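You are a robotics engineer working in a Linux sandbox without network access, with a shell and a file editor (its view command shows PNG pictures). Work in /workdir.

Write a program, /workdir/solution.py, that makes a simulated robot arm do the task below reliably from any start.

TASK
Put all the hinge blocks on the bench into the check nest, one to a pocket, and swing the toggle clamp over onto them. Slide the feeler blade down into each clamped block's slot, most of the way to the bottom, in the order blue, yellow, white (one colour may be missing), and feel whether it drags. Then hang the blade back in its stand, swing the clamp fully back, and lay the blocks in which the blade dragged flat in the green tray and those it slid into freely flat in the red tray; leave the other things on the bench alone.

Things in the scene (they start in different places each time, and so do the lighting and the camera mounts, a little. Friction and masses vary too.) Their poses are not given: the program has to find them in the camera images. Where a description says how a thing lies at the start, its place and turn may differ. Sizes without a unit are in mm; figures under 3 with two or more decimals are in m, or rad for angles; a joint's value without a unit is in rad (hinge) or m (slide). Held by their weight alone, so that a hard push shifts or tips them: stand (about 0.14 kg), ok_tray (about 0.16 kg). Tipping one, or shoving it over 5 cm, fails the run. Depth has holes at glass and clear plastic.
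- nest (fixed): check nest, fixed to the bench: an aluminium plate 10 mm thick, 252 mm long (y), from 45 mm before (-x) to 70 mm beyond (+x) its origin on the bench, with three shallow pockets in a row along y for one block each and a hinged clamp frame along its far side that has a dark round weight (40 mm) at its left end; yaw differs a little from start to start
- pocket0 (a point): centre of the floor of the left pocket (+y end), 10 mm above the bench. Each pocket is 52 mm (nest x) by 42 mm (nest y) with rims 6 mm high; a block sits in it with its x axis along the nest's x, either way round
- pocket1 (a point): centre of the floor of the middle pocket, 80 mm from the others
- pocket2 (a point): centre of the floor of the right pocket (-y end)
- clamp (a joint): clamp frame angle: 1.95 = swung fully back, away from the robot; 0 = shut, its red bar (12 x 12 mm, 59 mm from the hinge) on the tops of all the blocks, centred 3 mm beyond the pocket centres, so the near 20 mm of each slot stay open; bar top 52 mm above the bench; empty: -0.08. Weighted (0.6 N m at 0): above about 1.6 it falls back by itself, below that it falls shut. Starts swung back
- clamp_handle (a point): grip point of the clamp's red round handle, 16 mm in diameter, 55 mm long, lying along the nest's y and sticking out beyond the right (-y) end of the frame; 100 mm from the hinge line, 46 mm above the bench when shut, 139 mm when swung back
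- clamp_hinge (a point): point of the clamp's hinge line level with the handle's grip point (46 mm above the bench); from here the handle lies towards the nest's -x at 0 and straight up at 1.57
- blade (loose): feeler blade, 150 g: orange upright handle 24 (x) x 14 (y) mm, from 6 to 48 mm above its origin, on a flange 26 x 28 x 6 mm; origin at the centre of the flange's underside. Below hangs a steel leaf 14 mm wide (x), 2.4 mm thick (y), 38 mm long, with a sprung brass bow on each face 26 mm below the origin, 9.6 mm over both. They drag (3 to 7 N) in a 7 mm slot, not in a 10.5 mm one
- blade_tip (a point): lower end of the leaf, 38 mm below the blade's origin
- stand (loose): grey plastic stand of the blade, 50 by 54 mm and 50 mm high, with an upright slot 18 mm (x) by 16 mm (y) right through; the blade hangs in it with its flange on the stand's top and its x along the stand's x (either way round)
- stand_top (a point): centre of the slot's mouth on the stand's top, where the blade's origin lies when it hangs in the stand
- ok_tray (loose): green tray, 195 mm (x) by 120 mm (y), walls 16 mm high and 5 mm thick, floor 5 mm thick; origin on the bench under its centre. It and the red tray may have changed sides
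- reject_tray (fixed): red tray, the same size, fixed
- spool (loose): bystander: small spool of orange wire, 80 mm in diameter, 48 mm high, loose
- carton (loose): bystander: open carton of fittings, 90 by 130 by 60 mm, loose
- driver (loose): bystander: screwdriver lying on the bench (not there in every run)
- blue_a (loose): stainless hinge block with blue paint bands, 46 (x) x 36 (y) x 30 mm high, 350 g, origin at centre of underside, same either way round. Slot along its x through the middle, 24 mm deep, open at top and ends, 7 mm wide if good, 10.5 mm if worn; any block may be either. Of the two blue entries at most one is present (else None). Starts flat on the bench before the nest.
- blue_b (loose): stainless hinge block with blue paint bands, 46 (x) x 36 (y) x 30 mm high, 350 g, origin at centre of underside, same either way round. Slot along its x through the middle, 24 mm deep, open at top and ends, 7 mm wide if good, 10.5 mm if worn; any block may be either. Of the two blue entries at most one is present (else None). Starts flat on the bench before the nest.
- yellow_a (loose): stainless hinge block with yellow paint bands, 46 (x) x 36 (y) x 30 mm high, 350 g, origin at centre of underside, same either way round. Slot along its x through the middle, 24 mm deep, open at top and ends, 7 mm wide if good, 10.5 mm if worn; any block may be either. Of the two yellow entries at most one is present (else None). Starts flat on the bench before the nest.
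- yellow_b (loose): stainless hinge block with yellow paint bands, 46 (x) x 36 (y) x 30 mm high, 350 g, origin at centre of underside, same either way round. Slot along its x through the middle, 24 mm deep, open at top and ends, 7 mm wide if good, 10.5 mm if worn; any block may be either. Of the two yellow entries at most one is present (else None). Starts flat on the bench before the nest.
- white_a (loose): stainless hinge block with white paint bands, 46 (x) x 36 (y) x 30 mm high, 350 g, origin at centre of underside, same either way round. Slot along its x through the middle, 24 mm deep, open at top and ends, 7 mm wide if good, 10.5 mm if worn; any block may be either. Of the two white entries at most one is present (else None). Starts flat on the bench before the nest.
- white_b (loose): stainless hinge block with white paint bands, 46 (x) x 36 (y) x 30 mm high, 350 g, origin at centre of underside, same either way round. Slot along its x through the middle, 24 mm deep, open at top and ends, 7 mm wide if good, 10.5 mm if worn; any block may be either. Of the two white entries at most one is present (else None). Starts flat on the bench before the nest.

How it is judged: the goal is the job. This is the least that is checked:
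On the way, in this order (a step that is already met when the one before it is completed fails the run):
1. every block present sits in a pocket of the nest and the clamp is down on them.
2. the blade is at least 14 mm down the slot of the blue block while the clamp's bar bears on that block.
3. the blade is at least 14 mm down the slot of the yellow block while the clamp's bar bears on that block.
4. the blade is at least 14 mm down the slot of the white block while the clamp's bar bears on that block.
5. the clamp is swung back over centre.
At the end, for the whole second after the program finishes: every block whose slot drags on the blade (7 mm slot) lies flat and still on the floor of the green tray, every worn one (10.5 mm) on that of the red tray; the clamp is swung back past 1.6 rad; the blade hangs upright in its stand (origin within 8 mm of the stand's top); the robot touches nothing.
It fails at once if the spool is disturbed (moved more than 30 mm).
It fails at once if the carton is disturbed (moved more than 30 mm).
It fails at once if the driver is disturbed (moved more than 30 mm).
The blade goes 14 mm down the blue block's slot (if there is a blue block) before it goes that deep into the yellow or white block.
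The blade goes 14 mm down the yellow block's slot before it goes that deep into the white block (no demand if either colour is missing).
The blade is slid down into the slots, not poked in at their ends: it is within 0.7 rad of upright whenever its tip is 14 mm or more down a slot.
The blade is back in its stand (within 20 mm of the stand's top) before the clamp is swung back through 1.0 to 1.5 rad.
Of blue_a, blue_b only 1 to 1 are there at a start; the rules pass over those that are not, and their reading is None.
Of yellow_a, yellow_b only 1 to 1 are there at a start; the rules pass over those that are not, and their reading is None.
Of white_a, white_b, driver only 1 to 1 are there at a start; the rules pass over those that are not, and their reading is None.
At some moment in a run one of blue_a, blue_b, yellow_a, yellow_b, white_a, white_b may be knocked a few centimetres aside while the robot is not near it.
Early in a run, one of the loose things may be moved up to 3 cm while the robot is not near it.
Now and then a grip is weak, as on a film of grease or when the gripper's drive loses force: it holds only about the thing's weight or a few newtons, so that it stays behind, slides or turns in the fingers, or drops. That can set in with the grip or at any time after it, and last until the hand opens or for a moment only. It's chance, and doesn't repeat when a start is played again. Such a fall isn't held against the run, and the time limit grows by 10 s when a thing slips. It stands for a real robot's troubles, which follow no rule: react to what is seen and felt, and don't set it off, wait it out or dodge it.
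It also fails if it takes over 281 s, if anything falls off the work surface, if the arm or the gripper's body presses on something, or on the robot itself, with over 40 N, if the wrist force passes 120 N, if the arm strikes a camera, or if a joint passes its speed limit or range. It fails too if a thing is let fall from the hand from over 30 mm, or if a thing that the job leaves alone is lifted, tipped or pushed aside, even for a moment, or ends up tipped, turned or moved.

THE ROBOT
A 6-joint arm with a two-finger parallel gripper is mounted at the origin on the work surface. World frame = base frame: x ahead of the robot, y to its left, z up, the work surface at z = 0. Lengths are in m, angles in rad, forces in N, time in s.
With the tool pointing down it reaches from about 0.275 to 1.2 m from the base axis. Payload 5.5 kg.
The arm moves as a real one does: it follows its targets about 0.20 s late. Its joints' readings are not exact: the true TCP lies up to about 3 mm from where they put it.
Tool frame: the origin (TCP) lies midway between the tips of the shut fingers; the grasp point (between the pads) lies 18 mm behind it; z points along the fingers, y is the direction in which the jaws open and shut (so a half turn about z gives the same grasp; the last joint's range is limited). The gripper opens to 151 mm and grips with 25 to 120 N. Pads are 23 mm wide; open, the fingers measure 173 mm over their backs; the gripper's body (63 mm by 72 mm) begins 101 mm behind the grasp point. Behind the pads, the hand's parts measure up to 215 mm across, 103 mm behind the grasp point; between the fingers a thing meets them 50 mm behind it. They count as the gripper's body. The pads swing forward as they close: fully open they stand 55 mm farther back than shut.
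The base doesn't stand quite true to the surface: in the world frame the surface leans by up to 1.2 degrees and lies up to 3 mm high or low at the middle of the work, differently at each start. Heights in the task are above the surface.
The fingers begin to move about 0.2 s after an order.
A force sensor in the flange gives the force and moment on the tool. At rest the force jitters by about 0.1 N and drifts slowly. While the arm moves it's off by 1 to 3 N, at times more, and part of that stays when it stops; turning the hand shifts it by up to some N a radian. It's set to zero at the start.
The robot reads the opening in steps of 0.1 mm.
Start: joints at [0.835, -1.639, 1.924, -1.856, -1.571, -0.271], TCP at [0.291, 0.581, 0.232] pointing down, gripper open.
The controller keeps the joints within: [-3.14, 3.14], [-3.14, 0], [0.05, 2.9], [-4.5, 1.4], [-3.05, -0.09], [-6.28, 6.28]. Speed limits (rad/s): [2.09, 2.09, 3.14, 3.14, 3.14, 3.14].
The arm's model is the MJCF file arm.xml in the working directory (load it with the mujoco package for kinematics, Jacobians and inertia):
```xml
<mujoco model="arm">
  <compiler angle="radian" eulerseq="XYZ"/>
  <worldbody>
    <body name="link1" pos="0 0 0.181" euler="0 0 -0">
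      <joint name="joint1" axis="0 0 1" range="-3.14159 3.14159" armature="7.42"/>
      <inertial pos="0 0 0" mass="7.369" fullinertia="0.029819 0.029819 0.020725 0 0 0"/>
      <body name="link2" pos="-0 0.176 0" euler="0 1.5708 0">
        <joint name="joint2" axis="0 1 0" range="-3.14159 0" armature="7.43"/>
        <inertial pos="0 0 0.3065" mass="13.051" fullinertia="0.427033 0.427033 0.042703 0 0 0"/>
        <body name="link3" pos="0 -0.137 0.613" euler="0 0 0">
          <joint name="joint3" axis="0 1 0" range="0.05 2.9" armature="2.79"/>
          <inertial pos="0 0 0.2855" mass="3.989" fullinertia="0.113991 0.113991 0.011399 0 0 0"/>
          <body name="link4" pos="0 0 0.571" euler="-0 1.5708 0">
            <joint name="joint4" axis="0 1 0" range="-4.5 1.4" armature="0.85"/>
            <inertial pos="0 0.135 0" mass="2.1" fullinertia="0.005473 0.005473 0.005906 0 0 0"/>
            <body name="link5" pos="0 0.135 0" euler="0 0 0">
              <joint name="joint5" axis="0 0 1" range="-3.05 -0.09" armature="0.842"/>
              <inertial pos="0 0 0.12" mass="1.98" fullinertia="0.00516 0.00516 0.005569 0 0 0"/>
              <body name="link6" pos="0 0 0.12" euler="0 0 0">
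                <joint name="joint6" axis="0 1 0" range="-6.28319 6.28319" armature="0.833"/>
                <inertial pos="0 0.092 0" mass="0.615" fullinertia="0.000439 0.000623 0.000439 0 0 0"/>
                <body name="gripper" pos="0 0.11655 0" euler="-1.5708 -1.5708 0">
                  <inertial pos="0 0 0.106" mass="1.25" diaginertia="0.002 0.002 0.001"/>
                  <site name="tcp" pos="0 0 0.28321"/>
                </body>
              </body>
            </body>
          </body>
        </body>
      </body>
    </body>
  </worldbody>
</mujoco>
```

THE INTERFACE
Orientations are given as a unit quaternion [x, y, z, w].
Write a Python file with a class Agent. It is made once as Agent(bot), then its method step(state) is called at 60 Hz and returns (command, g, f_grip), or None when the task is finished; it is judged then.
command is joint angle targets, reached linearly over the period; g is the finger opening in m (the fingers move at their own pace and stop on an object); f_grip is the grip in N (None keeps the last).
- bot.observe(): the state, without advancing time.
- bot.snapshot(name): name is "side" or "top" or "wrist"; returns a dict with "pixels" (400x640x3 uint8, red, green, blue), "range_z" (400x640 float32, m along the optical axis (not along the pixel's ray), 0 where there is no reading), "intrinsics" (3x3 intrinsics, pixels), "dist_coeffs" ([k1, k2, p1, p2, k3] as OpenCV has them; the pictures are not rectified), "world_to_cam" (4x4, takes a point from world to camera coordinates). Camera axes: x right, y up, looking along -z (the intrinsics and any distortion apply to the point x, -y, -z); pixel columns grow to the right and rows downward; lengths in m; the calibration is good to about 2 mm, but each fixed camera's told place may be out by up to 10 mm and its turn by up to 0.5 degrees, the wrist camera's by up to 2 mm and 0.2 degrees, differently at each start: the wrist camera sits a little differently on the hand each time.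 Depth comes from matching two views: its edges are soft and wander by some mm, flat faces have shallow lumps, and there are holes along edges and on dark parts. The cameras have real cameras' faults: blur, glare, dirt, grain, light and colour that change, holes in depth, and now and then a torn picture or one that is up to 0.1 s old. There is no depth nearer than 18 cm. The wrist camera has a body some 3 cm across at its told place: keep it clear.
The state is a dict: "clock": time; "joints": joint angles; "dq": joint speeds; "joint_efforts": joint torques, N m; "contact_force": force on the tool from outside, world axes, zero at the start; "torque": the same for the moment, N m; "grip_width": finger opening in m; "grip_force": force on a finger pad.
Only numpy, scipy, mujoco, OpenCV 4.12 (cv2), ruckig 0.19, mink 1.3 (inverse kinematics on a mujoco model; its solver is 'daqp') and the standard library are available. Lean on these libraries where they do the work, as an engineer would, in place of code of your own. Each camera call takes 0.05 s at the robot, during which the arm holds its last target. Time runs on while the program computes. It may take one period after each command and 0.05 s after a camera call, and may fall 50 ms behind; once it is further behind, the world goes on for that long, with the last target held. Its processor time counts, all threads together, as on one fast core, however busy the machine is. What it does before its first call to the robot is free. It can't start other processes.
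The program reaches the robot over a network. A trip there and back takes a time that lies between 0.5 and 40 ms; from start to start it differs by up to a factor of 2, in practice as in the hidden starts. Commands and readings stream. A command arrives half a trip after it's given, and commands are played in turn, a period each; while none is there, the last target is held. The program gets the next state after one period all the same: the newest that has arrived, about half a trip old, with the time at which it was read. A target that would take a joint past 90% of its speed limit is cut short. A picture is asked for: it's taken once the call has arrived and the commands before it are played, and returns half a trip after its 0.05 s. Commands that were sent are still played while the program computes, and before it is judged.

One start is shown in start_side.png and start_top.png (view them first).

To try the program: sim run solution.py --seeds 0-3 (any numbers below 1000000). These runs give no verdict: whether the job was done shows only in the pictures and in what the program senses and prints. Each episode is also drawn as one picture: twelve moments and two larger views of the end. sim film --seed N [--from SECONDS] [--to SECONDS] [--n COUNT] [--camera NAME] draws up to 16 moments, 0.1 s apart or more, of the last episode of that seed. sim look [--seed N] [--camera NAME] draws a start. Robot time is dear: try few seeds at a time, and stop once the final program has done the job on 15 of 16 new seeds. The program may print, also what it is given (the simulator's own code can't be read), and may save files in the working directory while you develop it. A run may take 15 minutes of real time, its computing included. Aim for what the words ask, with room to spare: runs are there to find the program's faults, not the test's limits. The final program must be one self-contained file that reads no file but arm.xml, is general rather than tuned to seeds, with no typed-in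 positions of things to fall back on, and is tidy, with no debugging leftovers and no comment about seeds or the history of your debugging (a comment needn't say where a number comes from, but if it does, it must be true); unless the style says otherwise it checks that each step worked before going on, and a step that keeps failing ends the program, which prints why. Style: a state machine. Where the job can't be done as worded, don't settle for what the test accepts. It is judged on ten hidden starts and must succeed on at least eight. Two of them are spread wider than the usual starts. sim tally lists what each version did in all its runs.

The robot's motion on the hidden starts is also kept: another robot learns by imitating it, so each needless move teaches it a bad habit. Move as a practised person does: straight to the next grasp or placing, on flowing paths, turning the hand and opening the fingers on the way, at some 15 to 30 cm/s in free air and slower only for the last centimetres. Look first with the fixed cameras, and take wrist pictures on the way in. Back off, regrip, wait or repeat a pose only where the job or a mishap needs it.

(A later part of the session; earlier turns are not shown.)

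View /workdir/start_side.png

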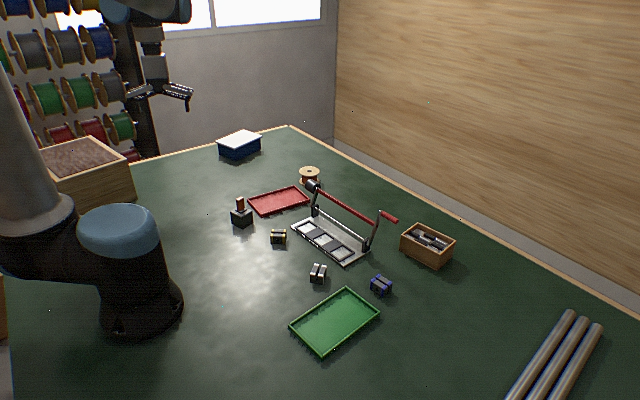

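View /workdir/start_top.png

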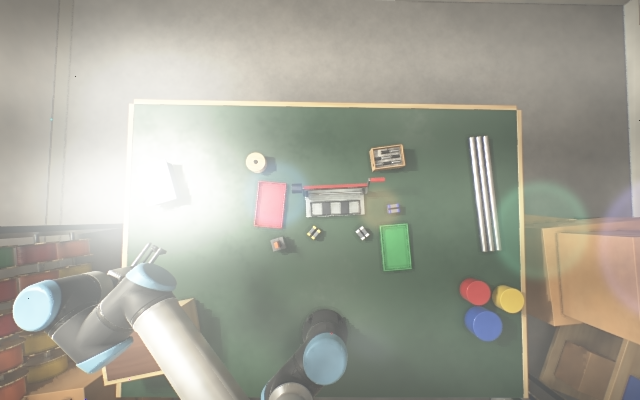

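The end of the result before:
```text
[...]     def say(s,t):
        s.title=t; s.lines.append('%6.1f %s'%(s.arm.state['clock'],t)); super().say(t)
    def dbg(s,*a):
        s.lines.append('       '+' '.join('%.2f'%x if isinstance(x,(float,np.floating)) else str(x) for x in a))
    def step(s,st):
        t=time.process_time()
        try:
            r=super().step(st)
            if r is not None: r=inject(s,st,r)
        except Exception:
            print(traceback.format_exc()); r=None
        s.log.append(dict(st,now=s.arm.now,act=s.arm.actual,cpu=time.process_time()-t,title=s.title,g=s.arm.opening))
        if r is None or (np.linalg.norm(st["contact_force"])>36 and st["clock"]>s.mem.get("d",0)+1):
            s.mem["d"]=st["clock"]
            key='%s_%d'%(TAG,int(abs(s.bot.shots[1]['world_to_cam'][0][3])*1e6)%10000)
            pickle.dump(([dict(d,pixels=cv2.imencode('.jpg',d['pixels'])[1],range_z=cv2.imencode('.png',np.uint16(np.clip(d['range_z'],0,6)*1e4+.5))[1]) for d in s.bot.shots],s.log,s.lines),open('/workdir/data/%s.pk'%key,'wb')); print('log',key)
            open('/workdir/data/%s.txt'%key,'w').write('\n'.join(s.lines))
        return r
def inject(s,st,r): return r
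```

View /workdir/pics/film_45_21.png

```bash
cd /workdir; ls data | grep '^j_' ; cat data/j_*.txt | grep -v '^       ' | head -150; sim --help | head -40
```

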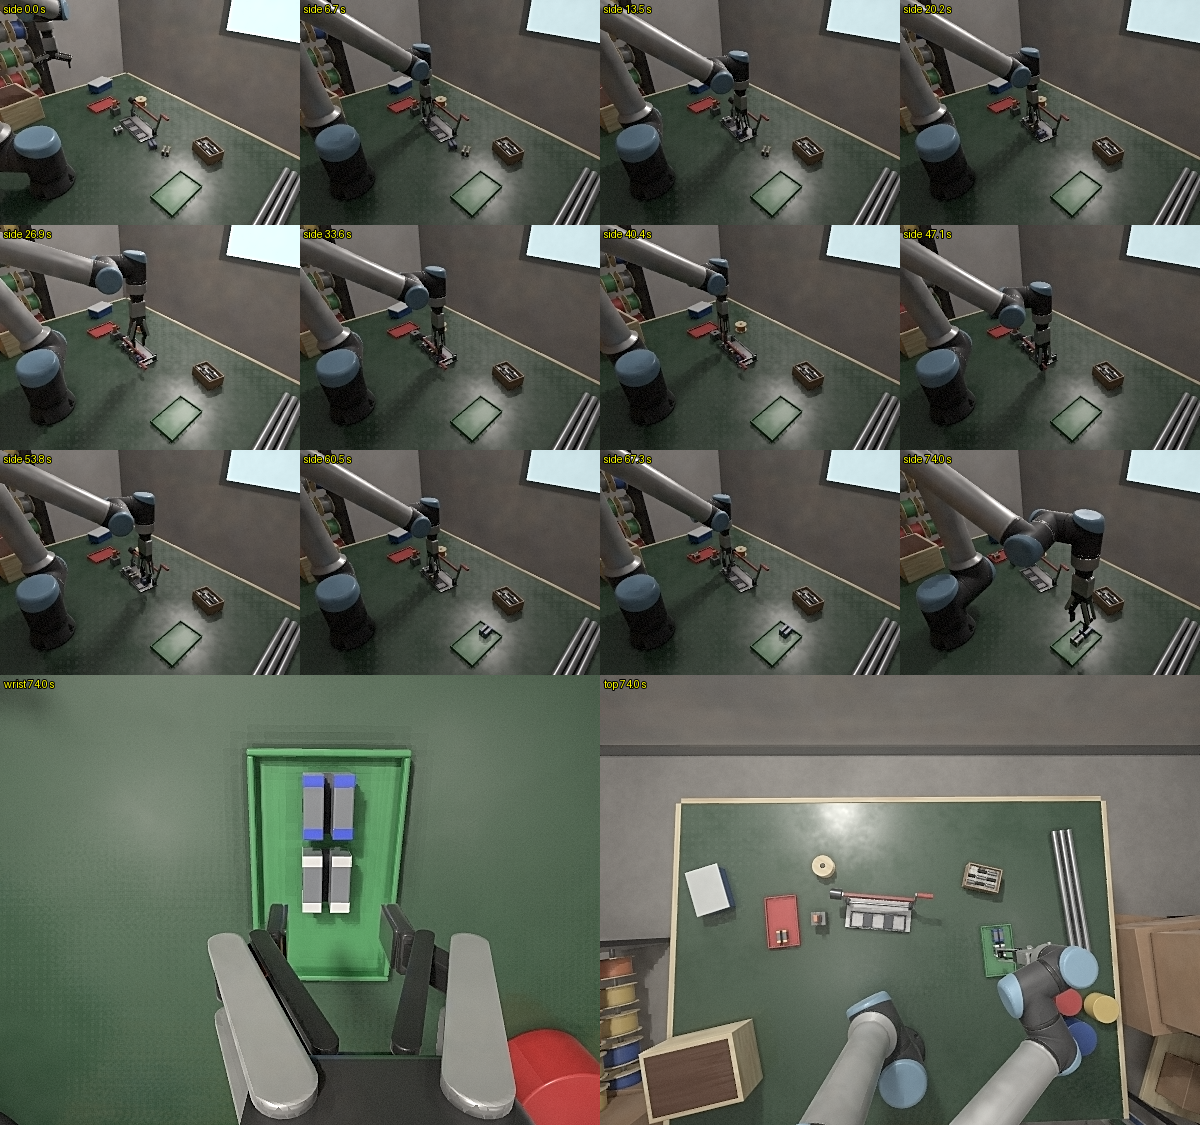

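```text
j_1133.pk
j_1133.txt
j_2726.pk
j_2726.txt
j_2920.pk
j_2920.txt
j_4367.pk
j_4367.txt
j_5821.pk
j_5821.txt
j_6105.pk
j_6105.txt
j_8949.pk
j_8949.txt
j_9082.pk
j_9082.txt
   0.0 survey
   0.3 approach
   2.1 pick white block
   4.2 seat white block
   7.1 pick blue block
  10.1 seat blue block
  13.7 pick yellow block
  16.6 seat yellow block
  20.5 shut_clamp
  25.9 take_blade
  29.7 gauge blue block
  33.9 blue block: drag 5.2 N, for the green tray
  33.9 gauge yellow block
  37.0 yellow block: drag 0.0 N, for the red tray
  37.0 gauge white block
  40.3 white block: drag 5.3 N, for the green tray
  40.3 hang_blade
  43.5 open_clamp
  49.4 pick blue block
  52.8 lay_in_tray blue block
  56.5 pick yellow block
  60.3 lay_in_tray yellow block
  64.0 pick white block
  67.3 lay_in_tray white block
  71.5 final_check
  72.2 finished: blue block in the green tray, yellow block in the red tray, white block in the green tray   0.0 survey
   0.3 approach
   2.3 pick blue block
   4.7 seat blue block
   7.7 pick yellow block
  10.6 seat yellow block
  13.5 shut_clamp
  19.0 take_blade
  22.4 gauge blue block
  25.9 blue block: drag 0.1 N, for the red tray
  25.9 gauge yellow block
  29.1 yellow block: drag 0.1 N, for the red tray
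  29.1 hang_blade
  32.5 open_clamp
  38.2 pick yellow block
  41.7 lay_in_tray yellow block
  45.5 pick blue block
  48.7 lay_in_tray blue block
  52.5 final_check
  53.2 finished: blue block in the red tray, yellow block in the red tray   0.0 survey
   0.4 approach
   2.5 pick blue block
   4.7 seat blue block
   7.5 pick yellow block
  10.2 seat yellow block
  13.1 pick white block
  15.9 seat white block
  18.7 shut_clamp
  24.2 take_blade
  28.8 gauge blue block
  33.0 blue block: drag -0.1 N, for the red tray
  33.0 gauge yellow block
  36.3 yellow block: drag 4.9 N, for the green tray
  36.3 gauge white block
  39.5 white block: drag 0.0 N, for the red tray
  39.5 hang_blade
  43.9 open_clamp
  50.5 pick white block
  53.9 lay_in_tray white block
  58.7 pick blue block
  62.6 lay_in_tray blue block
  67.0 pick yellow block
  71.3 lay_in_tray yellow block
  74.6 final_check
  75.3 finished: white block in the red tray, blue block in the red tray, yellow block in the green tray   0.0 survey
   0.3 approach
   2.5 pick white block
   4.9 seat white block
   8.0 pick blue block
  10.8 seat blue block
  13.6 pick yellow block
  16.6 seat yellow block
  19.4 shut_clamp
  24.8 take_blade
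  28.2 gauge blue block
  31.8 blue block: drag -0.1 N, for the red tray
  31.8 gauge yellow block
  35.0 yellow block: drag 0.1 N, for the red tray
  35.0 gauge white block
  38.5 white block: drag 0.0 N, for the red tray
  38.5 hang_blade
  41.7 open_clamp
  47.4 pick yellow block
  50.8 lay_in_tray yellow block
  54.1 pick blue block
  57.6 lay_in_tray blue block
  61.2 pick white block
  65.0 lay_in_tray white block
  69.0 final_check
  69.6 finished: blue block in the red tray, yellow block in the red tray, white block in the red tray   0.0 survey
   0.3 approach
   2.5 pick white block
   5.0 seat white block
   8.0 pick blue block
  10.7 seat blue block
  13.5 shut_clamp
  18.9 take_blade
  22.3 gauge blue block
  22.9 setback: the blade slipped out of the fingers
  23.2 take_blade
  25.3 gauge blue block
  29.2 blue block: drag 0.2 N, for the red tray
  29.2 gauge yellow block
  32.5 yellow block: drag 5.1 N, for the green tray
  32.5 hang_blade
  35.8 open_clamp
  41.6 pick blue block
  45.0 lay_in_tray blue block
  48.5 pick yellow block
  52.0 lay_in_tray yellow block
  55.6 final_check
  56.3 finished: yellow block in the green tray, blue block in the red tray   0.0 survey
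   0.3 approach
   2.5 pick blue block
   4.9 seat blue block
   5.4 setback: the blue block slipped out of the fingers
   5.7 pick blue block
   7.6 seat blue block
  10.6 pick white block
  13.2 seat white block
  16.0 pick yellow block
  18.5 seat yellow block
  21.3 shut_clamp
  26.8 take_blade
  30.4 gauge blue block
  34.1 blue block: drag 0.0 N, for the red tray
  34.1 gauge yellow block
  37.6 yellow block: drag 5.2 N, for the green tray
  37.6 gauge white block
  40.8 white block: drag 0.1 N, for the red tray
  40.8 hang_blade
  44.3 open_clamp
  50.3 pick yellow block
  53.7 lay_in_tray yellow block
  57.9 pick blue block
  61.2 lay_in_tray blue block
  65.0 pick white block
  68.2 lay_in_tray white block
  71.5 final_check
  72.2 finished: yellow block in the green tray, blue block in the red tray, white block in the red tray   0.0 survey
   0.3 approach
   2.5 pick yellow block
   5.0 seat yellow block
   8.7 pick blue block
  11.2 seat blue block
usage: sim [-h] {run,look,film,tally} ...

positional arguments:
  {run,look,film,tally}

options:
  -h, --help            show this help message and exit
```

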